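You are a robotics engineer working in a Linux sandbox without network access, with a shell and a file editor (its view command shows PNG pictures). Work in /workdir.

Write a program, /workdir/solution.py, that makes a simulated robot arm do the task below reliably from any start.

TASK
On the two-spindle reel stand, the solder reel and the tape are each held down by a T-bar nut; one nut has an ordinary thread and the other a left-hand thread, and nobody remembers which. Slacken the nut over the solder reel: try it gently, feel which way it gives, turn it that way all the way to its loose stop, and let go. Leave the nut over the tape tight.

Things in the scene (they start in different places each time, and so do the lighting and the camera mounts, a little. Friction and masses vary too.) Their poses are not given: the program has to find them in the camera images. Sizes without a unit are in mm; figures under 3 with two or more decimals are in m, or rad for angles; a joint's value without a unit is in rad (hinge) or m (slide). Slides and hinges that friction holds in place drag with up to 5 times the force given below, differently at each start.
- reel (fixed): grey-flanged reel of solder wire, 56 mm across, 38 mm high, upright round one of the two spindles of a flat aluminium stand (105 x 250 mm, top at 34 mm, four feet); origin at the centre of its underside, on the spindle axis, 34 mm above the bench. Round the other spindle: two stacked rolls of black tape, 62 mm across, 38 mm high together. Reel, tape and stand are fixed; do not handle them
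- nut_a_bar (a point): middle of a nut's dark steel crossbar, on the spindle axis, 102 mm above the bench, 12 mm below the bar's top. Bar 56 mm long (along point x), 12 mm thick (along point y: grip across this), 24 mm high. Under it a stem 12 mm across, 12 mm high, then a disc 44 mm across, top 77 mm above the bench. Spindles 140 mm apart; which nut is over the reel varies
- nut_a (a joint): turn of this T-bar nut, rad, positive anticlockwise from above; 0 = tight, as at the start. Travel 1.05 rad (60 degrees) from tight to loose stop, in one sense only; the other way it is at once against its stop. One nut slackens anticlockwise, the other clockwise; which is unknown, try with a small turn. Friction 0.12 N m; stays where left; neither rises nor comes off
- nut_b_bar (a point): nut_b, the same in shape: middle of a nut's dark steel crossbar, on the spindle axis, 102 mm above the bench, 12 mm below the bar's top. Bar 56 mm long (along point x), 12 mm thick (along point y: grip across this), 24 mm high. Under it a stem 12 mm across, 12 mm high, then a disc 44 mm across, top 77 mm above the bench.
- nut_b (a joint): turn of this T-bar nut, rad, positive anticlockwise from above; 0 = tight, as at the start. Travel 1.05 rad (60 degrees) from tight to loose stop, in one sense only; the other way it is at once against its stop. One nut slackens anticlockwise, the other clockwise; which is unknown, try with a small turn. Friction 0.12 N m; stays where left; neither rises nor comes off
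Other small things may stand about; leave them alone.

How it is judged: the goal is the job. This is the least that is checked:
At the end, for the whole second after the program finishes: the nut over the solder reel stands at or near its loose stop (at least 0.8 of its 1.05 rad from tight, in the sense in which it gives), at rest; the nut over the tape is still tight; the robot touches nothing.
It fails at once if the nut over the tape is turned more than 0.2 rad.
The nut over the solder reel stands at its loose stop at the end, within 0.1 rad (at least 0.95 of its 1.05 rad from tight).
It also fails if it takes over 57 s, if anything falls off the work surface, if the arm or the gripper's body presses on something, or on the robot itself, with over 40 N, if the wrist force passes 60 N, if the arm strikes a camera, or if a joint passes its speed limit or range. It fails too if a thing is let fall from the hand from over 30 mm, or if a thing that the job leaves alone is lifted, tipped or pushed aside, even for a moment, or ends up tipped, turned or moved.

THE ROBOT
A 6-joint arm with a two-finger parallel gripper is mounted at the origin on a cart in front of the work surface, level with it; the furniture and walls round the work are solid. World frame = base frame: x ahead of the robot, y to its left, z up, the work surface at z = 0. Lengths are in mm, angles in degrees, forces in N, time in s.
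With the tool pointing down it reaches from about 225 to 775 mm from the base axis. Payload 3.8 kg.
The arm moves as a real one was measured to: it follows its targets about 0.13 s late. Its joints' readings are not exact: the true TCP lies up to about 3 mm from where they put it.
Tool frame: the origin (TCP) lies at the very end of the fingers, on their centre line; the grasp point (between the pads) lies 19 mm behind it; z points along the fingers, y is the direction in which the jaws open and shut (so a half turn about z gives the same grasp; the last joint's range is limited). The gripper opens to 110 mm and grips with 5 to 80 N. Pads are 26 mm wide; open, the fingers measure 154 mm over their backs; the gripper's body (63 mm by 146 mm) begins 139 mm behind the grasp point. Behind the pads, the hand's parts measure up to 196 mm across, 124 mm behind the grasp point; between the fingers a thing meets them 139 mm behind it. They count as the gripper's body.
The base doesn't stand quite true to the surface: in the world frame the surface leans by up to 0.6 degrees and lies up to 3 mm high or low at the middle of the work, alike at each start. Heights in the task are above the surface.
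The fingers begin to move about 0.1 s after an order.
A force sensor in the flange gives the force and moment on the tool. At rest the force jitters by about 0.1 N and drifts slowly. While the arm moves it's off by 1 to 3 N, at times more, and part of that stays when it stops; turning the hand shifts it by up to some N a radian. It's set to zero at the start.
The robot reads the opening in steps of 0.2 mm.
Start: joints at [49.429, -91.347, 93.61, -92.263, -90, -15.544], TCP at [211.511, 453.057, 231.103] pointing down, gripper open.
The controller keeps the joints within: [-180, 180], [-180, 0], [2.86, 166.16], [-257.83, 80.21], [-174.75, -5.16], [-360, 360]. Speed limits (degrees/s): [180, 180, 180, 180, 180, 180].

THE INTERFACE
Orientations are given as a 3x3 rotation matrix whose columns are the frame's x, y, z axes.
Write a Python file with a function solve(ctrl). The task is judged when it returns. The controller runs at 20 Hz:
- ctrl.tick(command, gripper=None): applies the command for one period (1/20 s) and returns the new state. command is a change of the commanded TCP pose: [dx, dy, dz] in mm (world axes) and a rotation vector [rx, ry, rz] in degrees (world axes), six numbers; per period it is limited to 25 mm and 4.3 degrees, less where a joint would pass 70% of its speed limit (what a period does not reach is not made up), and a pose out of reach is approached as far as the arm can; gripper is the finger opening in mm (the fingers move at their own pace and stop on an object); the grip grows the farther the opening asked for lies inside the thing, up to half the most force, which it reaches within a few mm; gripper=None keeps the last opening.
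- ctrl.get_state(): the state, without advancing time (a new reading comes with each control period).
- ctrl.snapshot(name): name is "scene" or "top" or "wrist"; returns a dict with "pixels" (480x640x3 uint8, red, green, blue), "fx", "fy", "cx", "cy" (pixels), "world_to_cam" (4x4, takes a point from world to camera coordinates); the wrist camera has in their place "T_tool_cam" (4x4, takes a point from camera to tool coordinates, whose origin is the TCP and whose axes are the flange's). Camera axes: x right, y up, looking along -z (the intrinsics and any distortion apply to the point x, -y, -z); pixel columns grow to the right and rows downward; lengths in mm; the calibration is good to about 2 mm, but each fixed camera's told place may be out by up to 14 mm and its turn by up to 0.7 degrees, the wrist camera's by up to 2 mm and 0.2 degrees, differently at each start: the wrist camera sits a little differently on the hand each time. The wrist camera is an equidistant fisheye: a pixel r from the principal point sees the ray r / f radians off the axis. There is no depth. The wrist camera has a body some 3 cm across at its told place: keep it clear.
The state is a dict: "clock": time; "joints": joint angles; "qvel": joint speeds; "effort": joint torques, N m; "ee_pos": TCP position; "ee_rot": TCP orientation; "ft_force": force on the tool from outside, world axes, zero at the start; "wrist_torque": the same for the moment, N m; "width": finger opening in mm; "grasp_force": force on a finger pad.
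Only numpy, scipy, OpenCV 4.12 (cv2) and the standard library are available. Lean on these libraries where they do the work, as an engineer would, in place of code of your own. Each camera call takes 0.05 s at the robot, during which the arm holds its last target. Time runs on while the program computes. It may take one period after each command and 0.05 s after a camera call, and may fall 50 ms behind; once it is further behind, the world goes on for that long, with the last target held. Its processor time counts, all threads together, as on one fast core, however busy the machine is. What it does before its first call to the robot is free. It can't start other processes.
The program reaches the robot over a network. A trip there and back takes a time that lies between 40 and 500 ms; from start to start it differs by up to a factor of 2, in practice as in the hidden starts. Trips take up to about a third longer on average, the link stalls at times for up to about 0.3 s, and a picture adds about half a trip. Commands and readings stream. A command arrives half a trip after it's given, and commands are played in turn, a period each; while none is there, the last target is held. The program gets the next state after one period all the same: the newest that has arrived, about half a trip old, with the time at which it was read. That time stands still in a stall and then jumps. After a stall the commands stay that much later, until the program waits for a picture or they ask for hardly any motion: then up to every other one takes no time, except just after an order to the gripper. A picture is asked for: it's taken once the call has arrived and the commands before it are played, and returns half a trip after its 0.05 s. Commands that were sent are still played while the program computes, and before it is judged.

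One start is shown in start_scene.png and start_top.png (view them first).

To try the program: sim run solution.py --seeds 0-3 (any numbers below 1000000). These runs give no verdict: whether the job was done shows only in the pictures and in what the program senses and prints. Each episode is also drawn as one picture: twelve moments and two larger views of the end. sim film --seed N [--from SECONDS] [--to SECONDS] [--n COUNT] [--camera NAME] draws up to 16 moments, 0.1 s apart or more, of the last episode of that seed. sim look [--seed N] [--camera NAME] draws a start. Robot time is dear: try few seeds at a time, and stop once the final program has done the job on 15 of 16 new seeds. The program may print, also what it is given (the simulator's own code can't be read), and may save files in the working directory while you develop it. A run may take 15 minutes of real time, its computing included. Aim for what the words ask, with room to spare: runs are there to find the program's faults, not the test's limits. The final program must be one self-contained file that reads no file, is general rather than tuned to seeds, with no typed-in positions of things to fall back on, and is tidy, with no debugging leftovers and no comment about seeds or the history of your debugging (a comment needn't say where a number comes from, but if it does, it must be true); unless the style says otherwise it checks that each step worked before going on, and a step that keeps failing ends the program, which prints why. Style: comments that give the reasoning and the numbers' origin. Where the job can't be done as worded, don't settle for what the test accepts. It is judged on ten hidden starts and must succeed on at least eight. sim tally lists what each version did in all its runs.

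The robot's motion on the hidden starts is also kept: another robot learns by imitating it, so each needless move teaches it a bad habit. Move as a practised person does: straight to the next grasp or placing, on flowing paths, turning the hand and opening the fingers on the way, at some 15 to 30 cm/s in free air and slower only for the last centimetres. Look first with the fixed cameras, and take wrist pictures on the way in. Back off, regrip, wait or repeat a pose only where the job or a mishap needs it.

View /workdir/start_scene.png

View /workdir/start_top.png

```bash
cd /workdir; ls -la; sim --help; nproc; python3 -V
```

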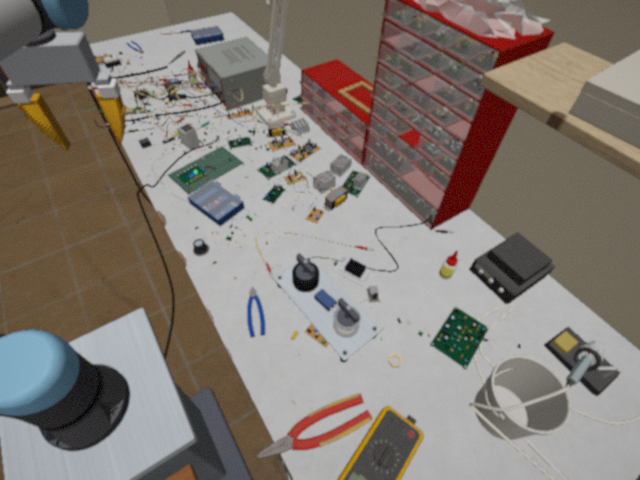

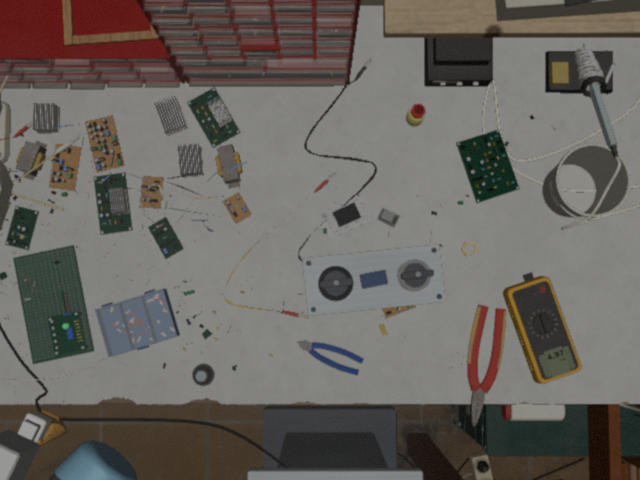

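```text
total 932
drwxr-xr-x  3 agent agent   4096 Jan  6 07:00 .
drwxr-xr-x 23 root  root    4096 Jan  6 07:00 ..
drwxr-xr-x  2 agent agent   4096 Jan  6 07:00 pics
-rw-r--r--  1 agent agent 501174 Jan  1  1970 start_scene.png
-rw-r--r--  1 agent agent 437347 Jan  1  1970 start_top.png
usage: sim [-h] {run,look,film,tally} ...

positional arguments:
  {run,look,film,tally}

options:
  -h, --help            show this help message and exit
4
Python 3.13.15
```

```bash
cd /workdir; for c in run look film tally; do sim $c --help; done; ls pics; python3 -c "import matplotlib, PIL"
cat > probe.py <<'E'
import numpy as np, pickle, time
def solve(ctrl):
    s=ctrl.get_state(); d={'state':s}
    for n in ('top','scene','wrist'):
        d[n]=ctrl.snapshot(n)
        print(n,{k:np.round(v,3).tolist() for k,v in d[n].items() if k!='pixels'}, ctrl.get_state()['clock'])
    print(s)
    import glob
    pickle.dump(d,open('/workdir/data/p_%d.pkl'%time.time_ns(),'wb'))
E
mkdir -p data; sim run probe.py --seeds 0; ls data pics
```

```text
usage: sim run [-h] [--seeds SEEDS] [--film] program

positional arguments:
  program

options:
  -h, --help     show this help message and exit
  --seeds SEEDS
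  --film
usage: sim look [-h] [--seed SEED] [--camera CAMERA]

options:
  -h, --help       show this help message and exit
  --seed SEED
  --camera CAMERA
usage: sim film [-h] [--seed SEED] [--from START] [--to STOP] [--n N]
                [--camera CAMERA]

options:
  -h, --help       show this help message and exit
  --seed SEED
  --from START
  --to STOP
  --n N
  --camera CAMERA
usage: sim tally [-h] [program]

positional arguments:
  program

options:
  -h, --help  show this help message and exit
seed 0: ran (3.06 s)
  peaks (forces smoothed over 0.04 s; joint_speed as a share of its limit): {'wrist_N': 0.03, 'joint_speed': 0.0}
  printed:
    top {'fx': 768.886, 'fy': 768.886, 'cx': 314.619, 'cy': 246.301, 'world_to_cam': [[-0.003, -1.0, 0.008, 65.073], [0.998, -0.003, 0.056, -556.932], [-0.056, 0.008, 0.998, -1392.653], [0.0, 0.0, 0.0, 1.0]]} 0.3833
    scene {'fx': 373.742, 'fy': 373.742, 'cx': 318.309, 'cy': 237.135, 'world_to_cam': [[0.851, -0.525, -0.017, -423.35], [0.418, 0.658, 0.626, -307.106], [-0.317, -0.54, 0.78, -740.106], [0.0, 0.0, 0.0, 1.0]]} 1.0
    wrist {'fx': 374.098, 'fy': 374.098, 'cx': 320.597, 'cy': 242.388, 'T_tool_cam': [[0.0, -0.968, -0.251, -83.651], [-1.0, -0.0, 0.001, -6.036], [-0.001, 0.251, -0.968, -221.019], [0.0, 0.0, 0.0, 1.0]]} 1.525
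    {'clock': 0.0, 'joints': array([ 49.42861062, -91.34643209,  93.61053212, -92.26362293,
           -90.00021046, -15.54480335]), 'qvel': array([ 0.03818069, -0.01717128, -0.07191048, -0.00669639, -0.07420768,
            0.01121012]), 'effort': array([ 2.51037830e-01, -2.34130021e+01, -2.45557424e+01, -2.82931123e+00,
            1.14462053e-02,  8.80543224e-03]), 'ee_pos': array([211.51338976, 453.05316155, 231.09558194]), 'ee_rot': array([[-4.23038756e-01, -9.06111589e-01, -2.62555317e-06],
           [-9.06111589e-01,  4.23038756e-01, -8.71403578e-06],
           [ 9.00659955e-06, -1.30733070e-06, -1.00000000e+00]]), 'ft_force': array([0., 0., 0.]), 'wrist_torque': array([-3.62965444e-05, -5.10703976e-04,  3.08930146e-04]), 'grasp_force': 0.0, 'width': 110.448}
1 run
data:
p_1799218867733574874.pkl

pics:
Traceback (most recent call last):
  File "<string>", line 1, in <module>
    import matplotlib, PIL
ModuleNotFoundError: No module named 'matplotlib'
```

```bash
cd /workdir; for s in 1 2 3 4 5 6; do sim look --seed $s --camera top; done; sim look --seed 1 --camera wrist; ls pics
```

```text
picture: /workdir/pics/look_1.png
picture: /workdir/pics/look_2.png
picture: /workdir/pics/look_3.png
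picture: /workdir/pics/look_4.png
picture: /workdir/pics/look_5.png
picture: /workdir/pics/look_6.png
picture: /workdir/pics/look_7.png
look_1.png
look_2.png
look_3.png
look_4.png
look_5.png
look_6.png
look_7.png
```

```bash
cd /workdir; python3 -c "
import cv2,numpy as np
a=[cv2.imread(f'pics/look_{i}.png') for i in range(1,8)];print([x.shape for x in a])
cv2.imwrite('m.png',np.vstack([np.hstack(a[0:3]),np.hstack(a[3:6])]))"
```

View /workdir/m.png

View /workdir/pics/look_7.png

```text
[(480, 640, 3), (480, 640, 3), (480, 640, 3), (480, 640, 3), (480, 640, 3), (480, 640, 3), (480, 640, 3)]
```

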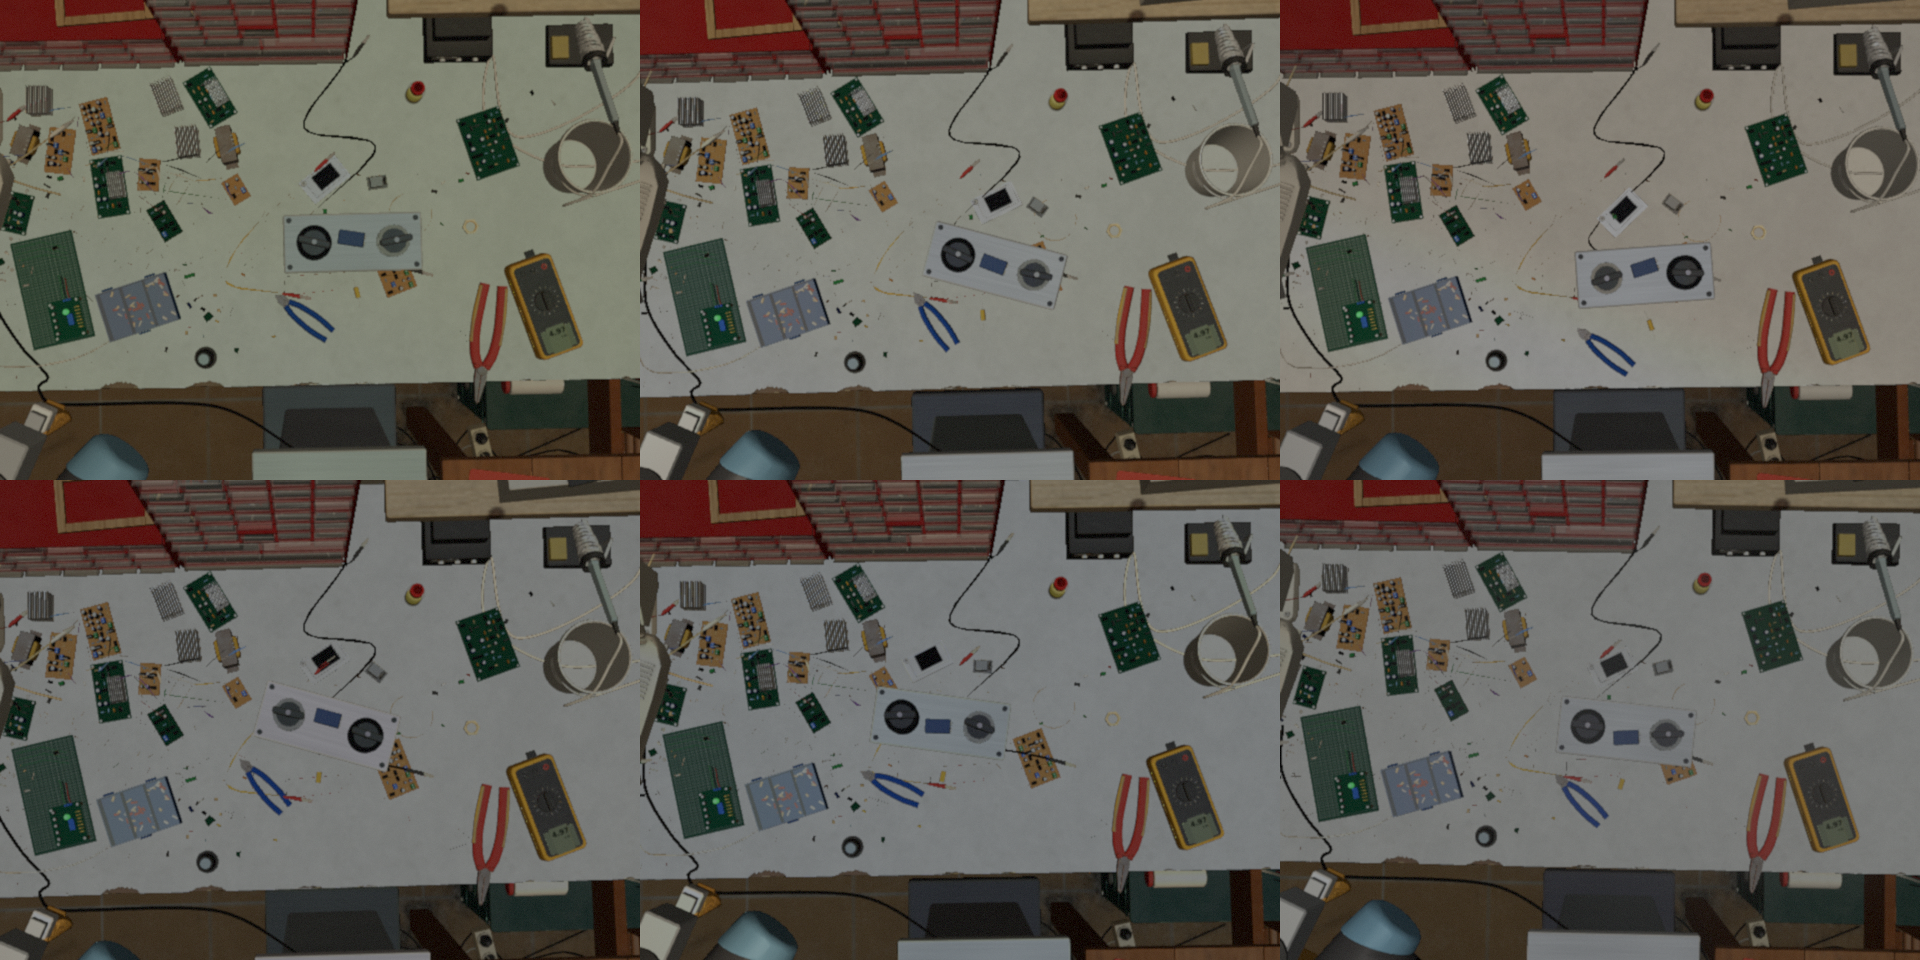

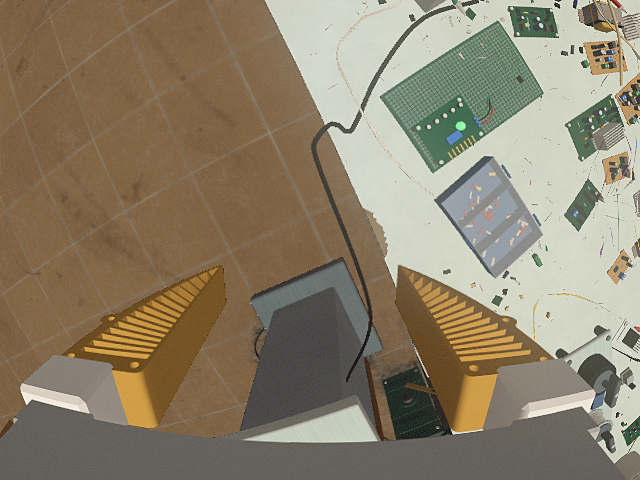

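```bash
cd /workdir; python3 -c "
import cv2,numpy as np
a=[cv2.imread(f'pics/look_{i}.png') for i in range(1,7)]
c=[(352,242),(356,264),(365,275),(328,245),(300,242),(347,250)]
a=[cv2.resize(x[v-50:v+50,u-80:u+80],None,fx=4,fy=4,interpolation=cv2.INTER_CUBIC) for x,(u,v) in zip(a,c)]
cv2.imwrite('m.png',cv2.convertScaleAbs(np.vstack([np.hstack(a[0:3]),np.hstack(a[3:6])]),alpha=1.6))"
```

View /workdir/m.png

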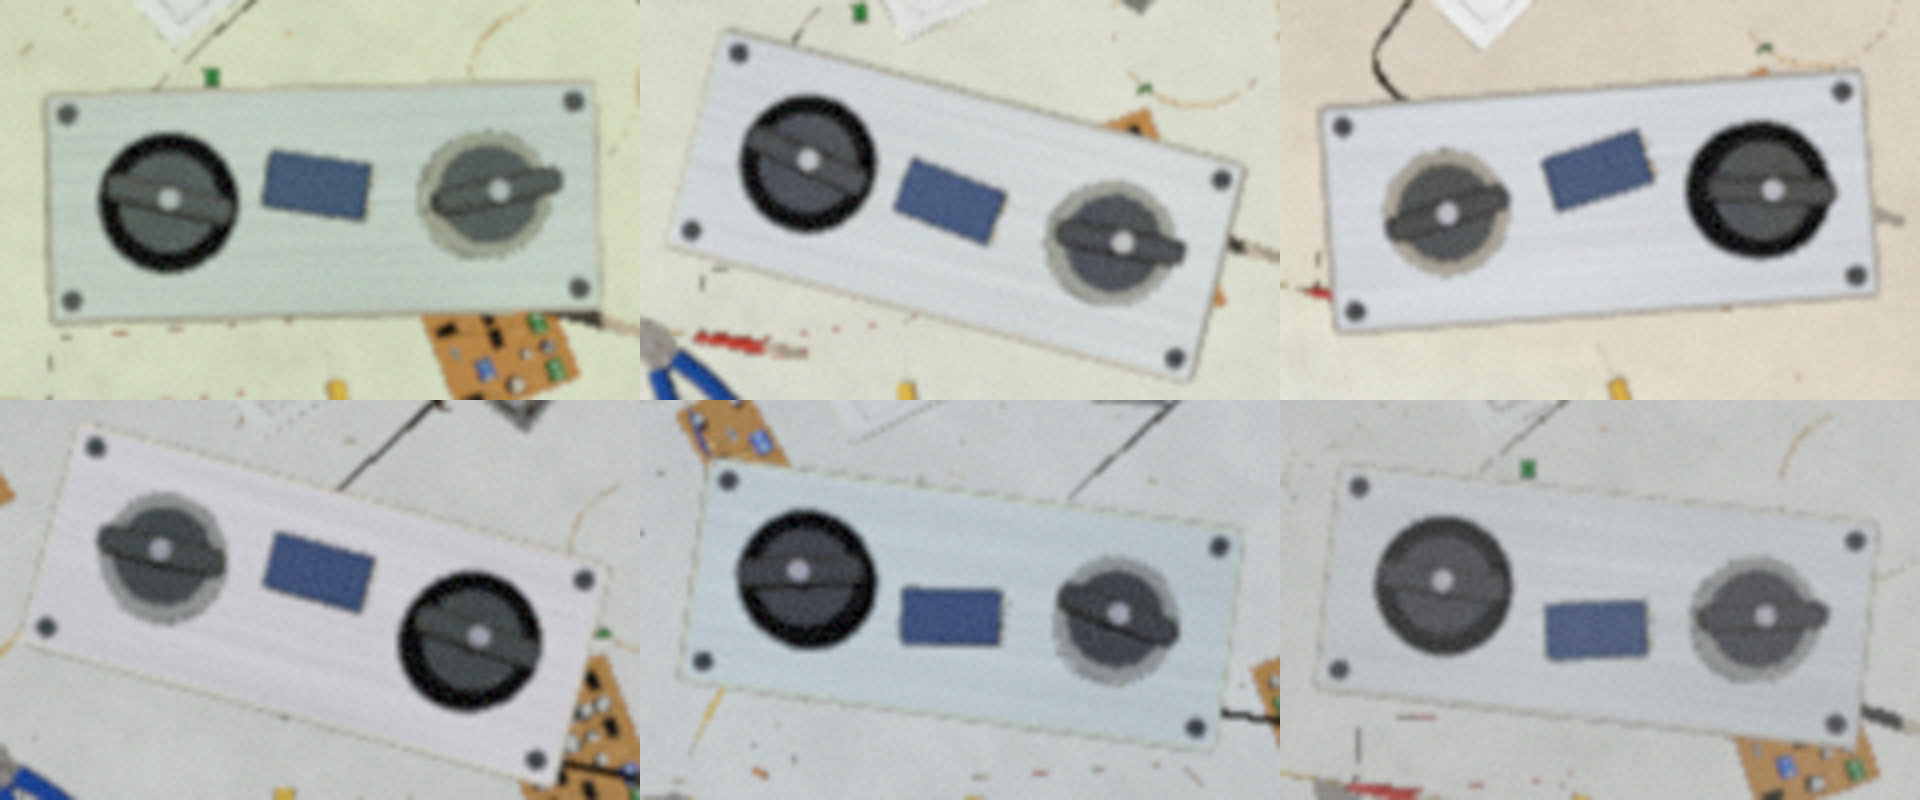

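```bash
cd /workdir; cat > vis.py <<'E'
import numpy as np, cv2
from scipy import ndimage, optimize
from scipy.spatial.transform import Rotation
class View:
    def __init__(self, shot, state=None):
        self.shot=shot
        self.grey=cv2.cvtColor(shot['pixels'],cv2.COLOR_RGB2GRAY).astype(np.float32)
        self.fisheye='T_tool_cam' in shot
        if self.fisheye:
            tool=np.eye(4); tool[:3,:3]=state['ee_rot']; tool[:3,3]=state['ee_pos']
            self.to_cam=np.linalg.inv(tool@np.asarray(shot['T_tool_cam']))
        else: self.to_cam=np.asarray(shot['world_to_cam'])
        self.eye=np.linalg.inv(self.to_cam)[:3,3]
    def project(self,p):
        c=(p@self.to_cam[:3,:3].T+self.to_cam[:3,3])*[1,-1,-1]
        if self.fisheye:
            r=np.hypot(c[...,0],c[...,1])+1e-9
            k=np.arctan2(r,c[...,2])/r
        else: k=1/c[...,2]
        s=self.shot
        return np.stack([s['cx']+s['fx']*k*c[...,0],s['cy']+s['fy']*k*c[...,1]],-1)
    def sample(self,p):
        uv=self.project(p)
        return ndimage.map_coordinates(self.grey,[uv[...,1],uv[...,0]],order=1,mode='nearest')
def ring_mean(img,r0,r1,step):
    n=int(r1/step)+1
    r=np.hypot(*np.mgrid[-n:n+1,-n:n+1])*step
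    k=((r>=r0)&(r<=r1)).astype(np.float32)
    return cv2.filter2D(img,-1,k/k.sum())
def find_spindles(view):
    step=2.
    x,y=np.meshgrid(np.arange(200,800,step),np.arange(-500,500,step),indexing='ij')
    plan=np.log(view.sample(np.dstack([x,y,np.full_like(x,75)]))+5)
    disc=ring_mean(plan,8,20,step); rim=ring_mean(plan,24,29,step); plate=ring_mean(plan,36,46,step)
    rough=np.sqrt(np.maximum(ring_mean(plan**2,36,46,step)-plate**2,0))
    sc=plate-ring_mean(plan,0,26,step)-2*rough
    pk=np.argwhere((sc==ndimage.maximum_filter(sc,15))&(sc>0.05))
    best=[]
    for a in map(tuple,pk):
        for b in map(tuple,pk):
            d=np.hypot(x[a]-x[b],y[a]-y[b])
            if abs(d-140)<8 and rim[a]>rim[b]: best.append((min(sc[a],sc[b]),(x[a],y[a]),(x[b],y[b]),d,rim[a]-rim[b],sc[a],sc[b]))
    best.sort(reverse=True)
    return best,sorted([sc[tuple(p)] for p in pk])[::-1][:5]
E
python3 - <<'E'
import pickle,glob,cv2,numpy as np
from vis import *
d=pickle.load(open(glob.glob('data/p_*')[0],'rb'))
print(find_spindles(View(d['top'])))
for i in range(1,7):
    s=dict(d['top']); s['pixels']=cv2.imread(f'pics/look_{i}.png')[...,::-1].copy()
    b,p=find_spindles(View(s)); print(len(b),b[0],np.round(p,2))
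E
```

```text
([(np.float32(0.79718107), (np.float64(514.0), np.float64(-92.0)), (np.float64(564.0), np.float64(42.0)), np.float64(143.024473430249), np.float32(1.1427236), np.float32(0.79718107), np.float32(1.1611018)), (np.float32(0.3005905), (np.float64(716.0), np.float64(260.0)), (np.float64(580.0), np.float64(302.0)), np.float64(142.33762678926468), np.float32(0.2532816), np.float32(0.3005905), np.float32(0.9347333)), (np.float32(0.22887819), (np.float64(624.0), np.float64(172.0)), (np.float64(580.0), np.float64(302.0)), np.float64(137.2443077143821), np.float32(0.43951893), np.float32(0.22887819), np.float32(0.9347333)), (np.float32(0.22887819), (np.float64(624.0), np.float64(172.0)), (np.float64(564.0), np.float64(42.0)), np.float64(143.17821063276352), np.float32(1.3268542), np.float32(0.22887819), np.float32(1.1611018)), (np.float32(0.17369975), (np.float64(516.0), np.float64(-20.0)), (np.float64(652.0), np.float64(-26.0)), np.float64(136.13228860193308), np.float32(0.10115242), np.float32(0.17369975), np.float32(0.8282962)), (np.float32(0.14737627), (np.float64(662.0), np.float64(324.0)), (np.float64(796.0), np.float64(296.0)), np.float64(136.8941196691808), np.float32(0.0019464493), np.float32(0.29042605), np.float32(0.14737627)), (np.float32(0.14707142), (np.float64(796.0), np.float64(296.0)), (np.float64(704.0), np.float64(188.0)), np.float64(141.8731828077456), np.float32(0.105997086), np.float32(0.14737627), np.float32(0.14707142)), (np.float32(0.14707142), (np.float64(662.0), np.float64(324.0)), (np.float64(704.0), np.float64(188.0)), np.float64(142.33762678926468), np.float32(0.107943535), np.float32(0.29042605), np.float32(0.14707142)), (np.float32(0.14494729), (np.float64(628.0), np.float64(-116.0)), (np.float64(516.0), np.float64(-20.0)), np.float64(147.5127113166862), np.float32(0.082853794), np.float32(0.14494729), np.float32(0.17369975))], [np.float32(1.1611018), np.float32(0.9347333), np.float32(0.8282962), np.float32(0.79718107), np.float32(0.5116942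)])
4 (np.float32(0.58132833), (np.float64(564.0), np.float64(-76.0)), (np.float64(560.0), np.float64(70.0)), np.float64(146.05478424207814), np.float32(1.0036895), np.float32(0.58132833), np.float32(0.9259868)) [0.96 0.93 0.92 0.72 0.58]
6 (np.float32(0.68496656), (np.float64(504.0), np.float64(-74.0)), (np.float64(542.0), np.float64(62.0)), np.float64(141.20906486483082), np.float32(1.0313752), np.float32(0.68496656), np.float32(1.0400169)) [1.04 0.95 0.83 0.68 0.5 ]
5 (np.float32(0.66369104), (np.float64(498.0), np.float64(46.0)), (np.float64(508.0), np.float64(-94.0)), np.float64(140.356688476182), np.float32(1.5508423), np.float32(0.66369104), np.float32(1.1092138)) [1.11 0.95 0.74 0.66 0.51]
6 (np.float32(0.75530845), (np.float64(576.0), np.float64(112.0)), (np.float64(536.0), np.float64(-22.0)), np.float64(139.84276885130672), np.float32(1.2272844), np.float32(0.75530845), np.float32(1.2120591)) [1.21 0.96 0.76 0.73 0.51]
6 (np.float32(0.727216), (np.float64(554.0), np.float64(22.0)), (np.float64(572.0), np.float64(160.0)), np.float64(139.16896205691842), np.float32(1.3636639), np.float32(0.727216), np.float32(1.1800023)) [1.18 1.07 0.97 0.73 0.48]
6 (np.float32(0.54063135), (np.float64(540.0), np.float64(-62.0)), (np.float64(554.0), np.float64(78.0)), np.float64(140.69825869569246), np.float32(0.6982031), np.float32(0.54063135), np.float32(0.78803825)) [0.79 0.7  0.59 0.54 0.49]
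```

```bash
cd /workdir; (cat vis.py; cat <<'E'
import pickle,time
def solve(ctrl):
    s=ctrl.get_state(); d={'state':s,'top':ctrl.snapshot('top'),'w':[],'log':[]}
    b,_=find_spindles(View(d['top'])); reel=np.array(b[0][1]); tape=np.array(b[0][2])
    u=tape-reel; u/=np.linalg.norm(u)
    if u[1]>0:u=-u
    R=np.array([[u[0],u[1],0],[u[1],-u[0],0],[0,0,-1]])
    p=s['ee_pos'].copy(); R0=s['ee_rot']
    for z,T in ((200,2.6),(165,.6),(130,.6)):
        g=np.r_[reel,z]; rv=Rotation.from_matrix(R@R0.T).as_rotvec(degrees=True)
        n=int(T*20); t=np.arange(n+1)/n; w=np.diff(10*t**3-15*t**4+6*t**5)
        for k in w: d['log'].append(ctrl.tick(np.r_[(g-p)*k,rv*k],50))
        p=g;R0=R
        for j in range(2):
            im=ctrl.snapshot('wrist'); st=ctrl.get_state(); d['w'].append((im,st)); print(st['clock'],st['ee_pos']-g,st['qvel'].round(1))
    pickle.dump(d,open('/workdir/data/w_%d.pkl'%time.time_ns(),'wb'))
E
) > probe2.py; sim run probe2.py --seeds 1,3,6 || sim run probe2.py --seeds 1-3
python3 - <<'E'
import pickle,glob,cv2,numpy as np
rows=[]
for f in sorted(glob.glob('data/w_*')):
    d=pickle.load(open(f,'rb')); rows.append(np.hstack([d['w'][i][0]['pixels'][...,::-1] for i in (0,3,5)]))
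cv2.imwrite('m.png',np.vstack(rows))
E
```

View /workdir/m.png

```text
seed 1: ran (9.3 s)
  peaks (forces smoothed over 0.04 s; joint_speed as a share of its limit): {'wrist_N': 0.83, 'joint_speed': 0.44}
  printed:
    3.6333 [-0.02943181  0.03126783 -0.01463081] [-0.1  0.1 -0.1  0.   0.  -0.1]
    4.2167 [0.00069594 0.00249583 0.00203161] [ 0. -0. -0.  0.  0. -0.]
    5.4583 [-0.03523268  0.01380033  0.14114846] [ 0.  -0.   0.3 -0.6 -0.1 -0. ]
    6.0833 [ 0.00089478  0.00240851 -0.00257009] [-0.  -0.  -0.   0.1 -0.  -0. ]
    7.2083 [-0.04612725  0.01191306  0.15383365] [-0.  -0.   0.3 -0.6 -0.1 -0.1]
    7.825 [ 0.00091276 -0.00207249 -0.00240562] [ 0.  0. -0. -0.  0.  0.]
seed 3: ran (10.01 s)
  peaks (forces smoothed over 0.04 s; joint_speed as a share of its limit): {'wrist_N': 0.96, 'joint_speed': 0.39}
  printed:
    3.8167 [-0.01343863  0.01057653 -0.00949075] [ 0.   0.  -0.   0.   0.1 -0.1]
    4.425 [ 0.00811187 -0.01004748  0.00506309] [-0.  -0.  -0.   0.1  0.   0. ]
    5.8333 [-0.01807304 -0.00376003  0.06233825] [ 0.  -0.   0.1 -0.3 -0.  -0. ]
    6.525 [ 0.00459723 -0.00499154  0.004089  ] [ 0.   0.1 -0.  -0.  -0.  -0. ]
    7.8167 [-0.02951638  0.00319973  0.11229014] [-0.   0.1  0.2 -0.4 -0.   0.1]
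    8.4917 [ 0.00314907 -0.00885583  0.00301099] [-0. -0. -0. -0.  0. -0.]
seed 6: ran (8.6 s)
  peaks (forces smoothed over 0.04 s; joint_speed as a share of its limit): {'wrist_N': 1.85, 'joint_speed': 0.43}
  printed:
    3.5833 [-0.06091855  0.07414638 -0.0288414 ] [-0.   0.1 -0.2 -0.  -0.1 -0.2]
    4.0583 [-0.00527994  0.00172031 -0.00740812] [-0. -0. -0. -0.  0.  0.]
    5.1167 [-0.05322902  0.02161096  0.21120107] [ 0.   0.1  0.5 -0.8  0.  -0. ]
    5.65 [-0.0042032  -0.00546438 -0.00403788] [-0.  -0.  -0.1  0.  -0.  -0. ]
    6.7167 [-0.0490341   0.01517137  0.17489203] [ 0.1  0.1  0.4 -0.6 -0.  -0. ]
    7.175 [-0.00337097 -0.00133881 -0.00398355] [ 0. -0.  0.  0. -0.  0.]
seed 1 drawn, picture: /workdir/pics/film_4_1.png
seed 3 drawn, picture: /workdir/pics/film_4_3.png
seed 6 drawn, picture: /workdir/pics/film_4_6.png
3 run
```

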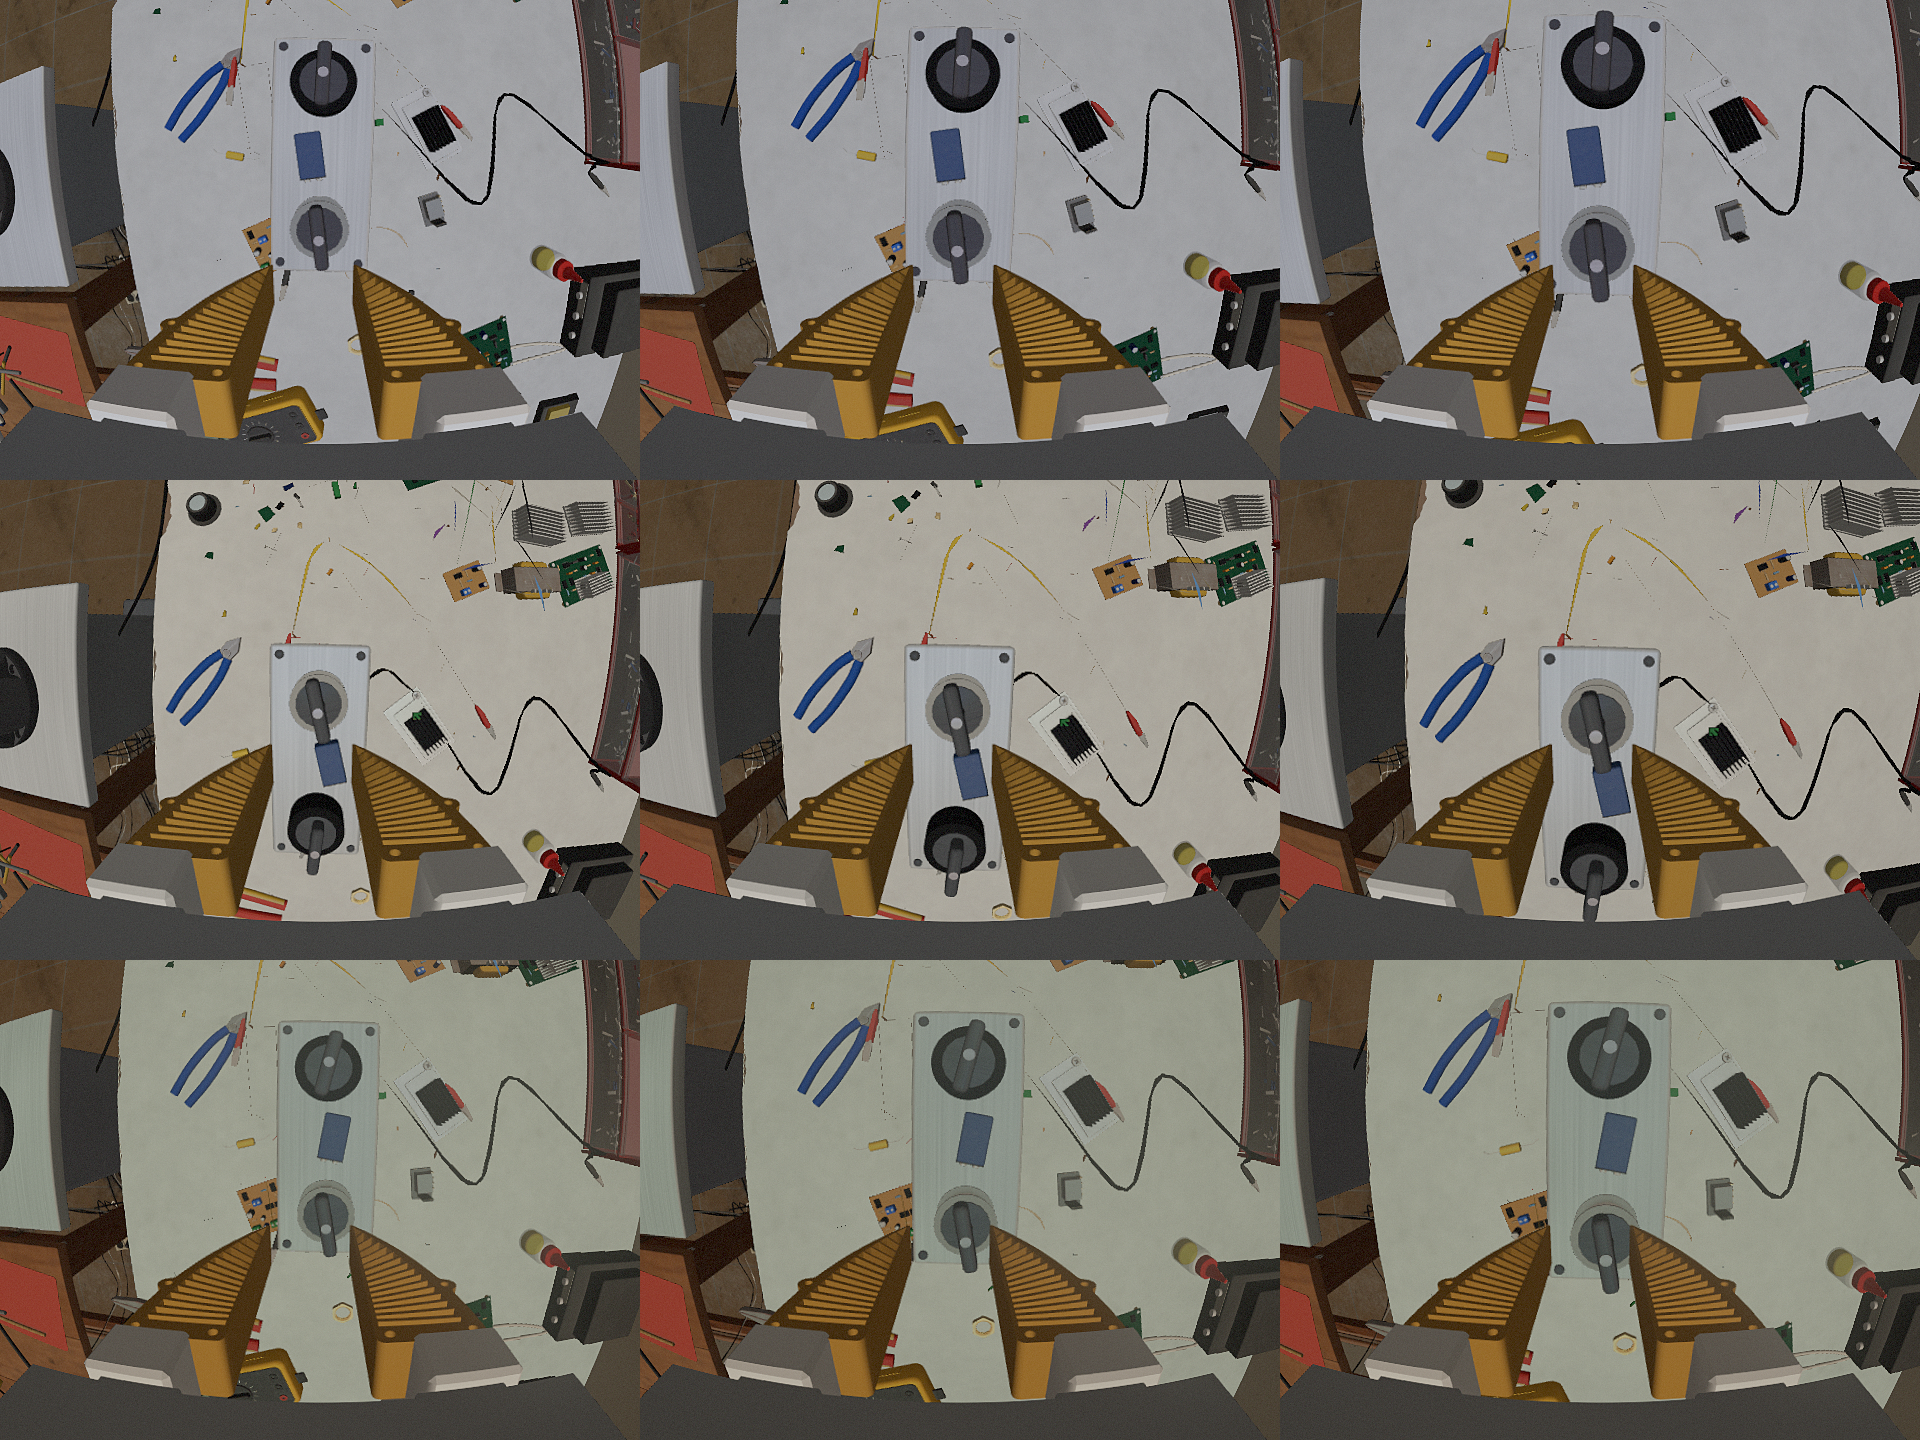

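```bash
cd /workdir; python3 - <<'E'
import pickle,glob,cv2,numpy as np
rows=[]
for f in sorted(glob.glob('data/w_*')):
    d=pickle.load(open(f,'rb')); rows.append(np.vstack([cv2.resize(d['w'][i][0]['pixels'][190:315,255:385,::-1],None,fx=5,fy=5,interpolation=cv2.INTER_CUBIC) for i in (3,5)]))
    print(d['w'][0][0]['T_tool_cam'].round(3))
cv2.imwrite('m.png',cv2.convertScaleAbs(np.hstack(rows),alpha=1.5))
E
```

View /workdir/m.png

```text
[[ 0.00000e+00 -9.68000e-01 -2.51000e-01 -8.36510e+01]
 [-1.00000e+00 -0.00000e+00  1.00000e-03 -6.03600e+00]
 [-1.00000e-03  2.51000e-01 -9.68000e-01 -2.21019e+02]
 [ 0.00000e+00  0.00000e+00  0.00000e+00  1.00000e+00]]
[[ 0.00000e+00 -9.68000e-01 -2.51000e-01 -8.36520e+01]
 [-1.00000e+00 -0.00000e+00  1.00000e-03 -6.03600e+00]
 [-1.00000e-03  2.51000e-01 -9.68000e-01 -2.21019e+02]
 [ 0.00000e+00  0.00000e+00  0.00000e+00  1.00000e+00]]
[[ 0.00000e+00 -9.68000e-01 -2.51000e-01 -8.36510e+01]
 [-1.00000e+00 -0.00000e+00  1.00000e-03 -6.03600e+00]
 [-1.00000e-03  2.51000e-01 -9.68000e-01 -2.21018e+02]
 [ 0.00000e+00  0.00000e+00  0.00000e+00  1.00000e+00]]
```

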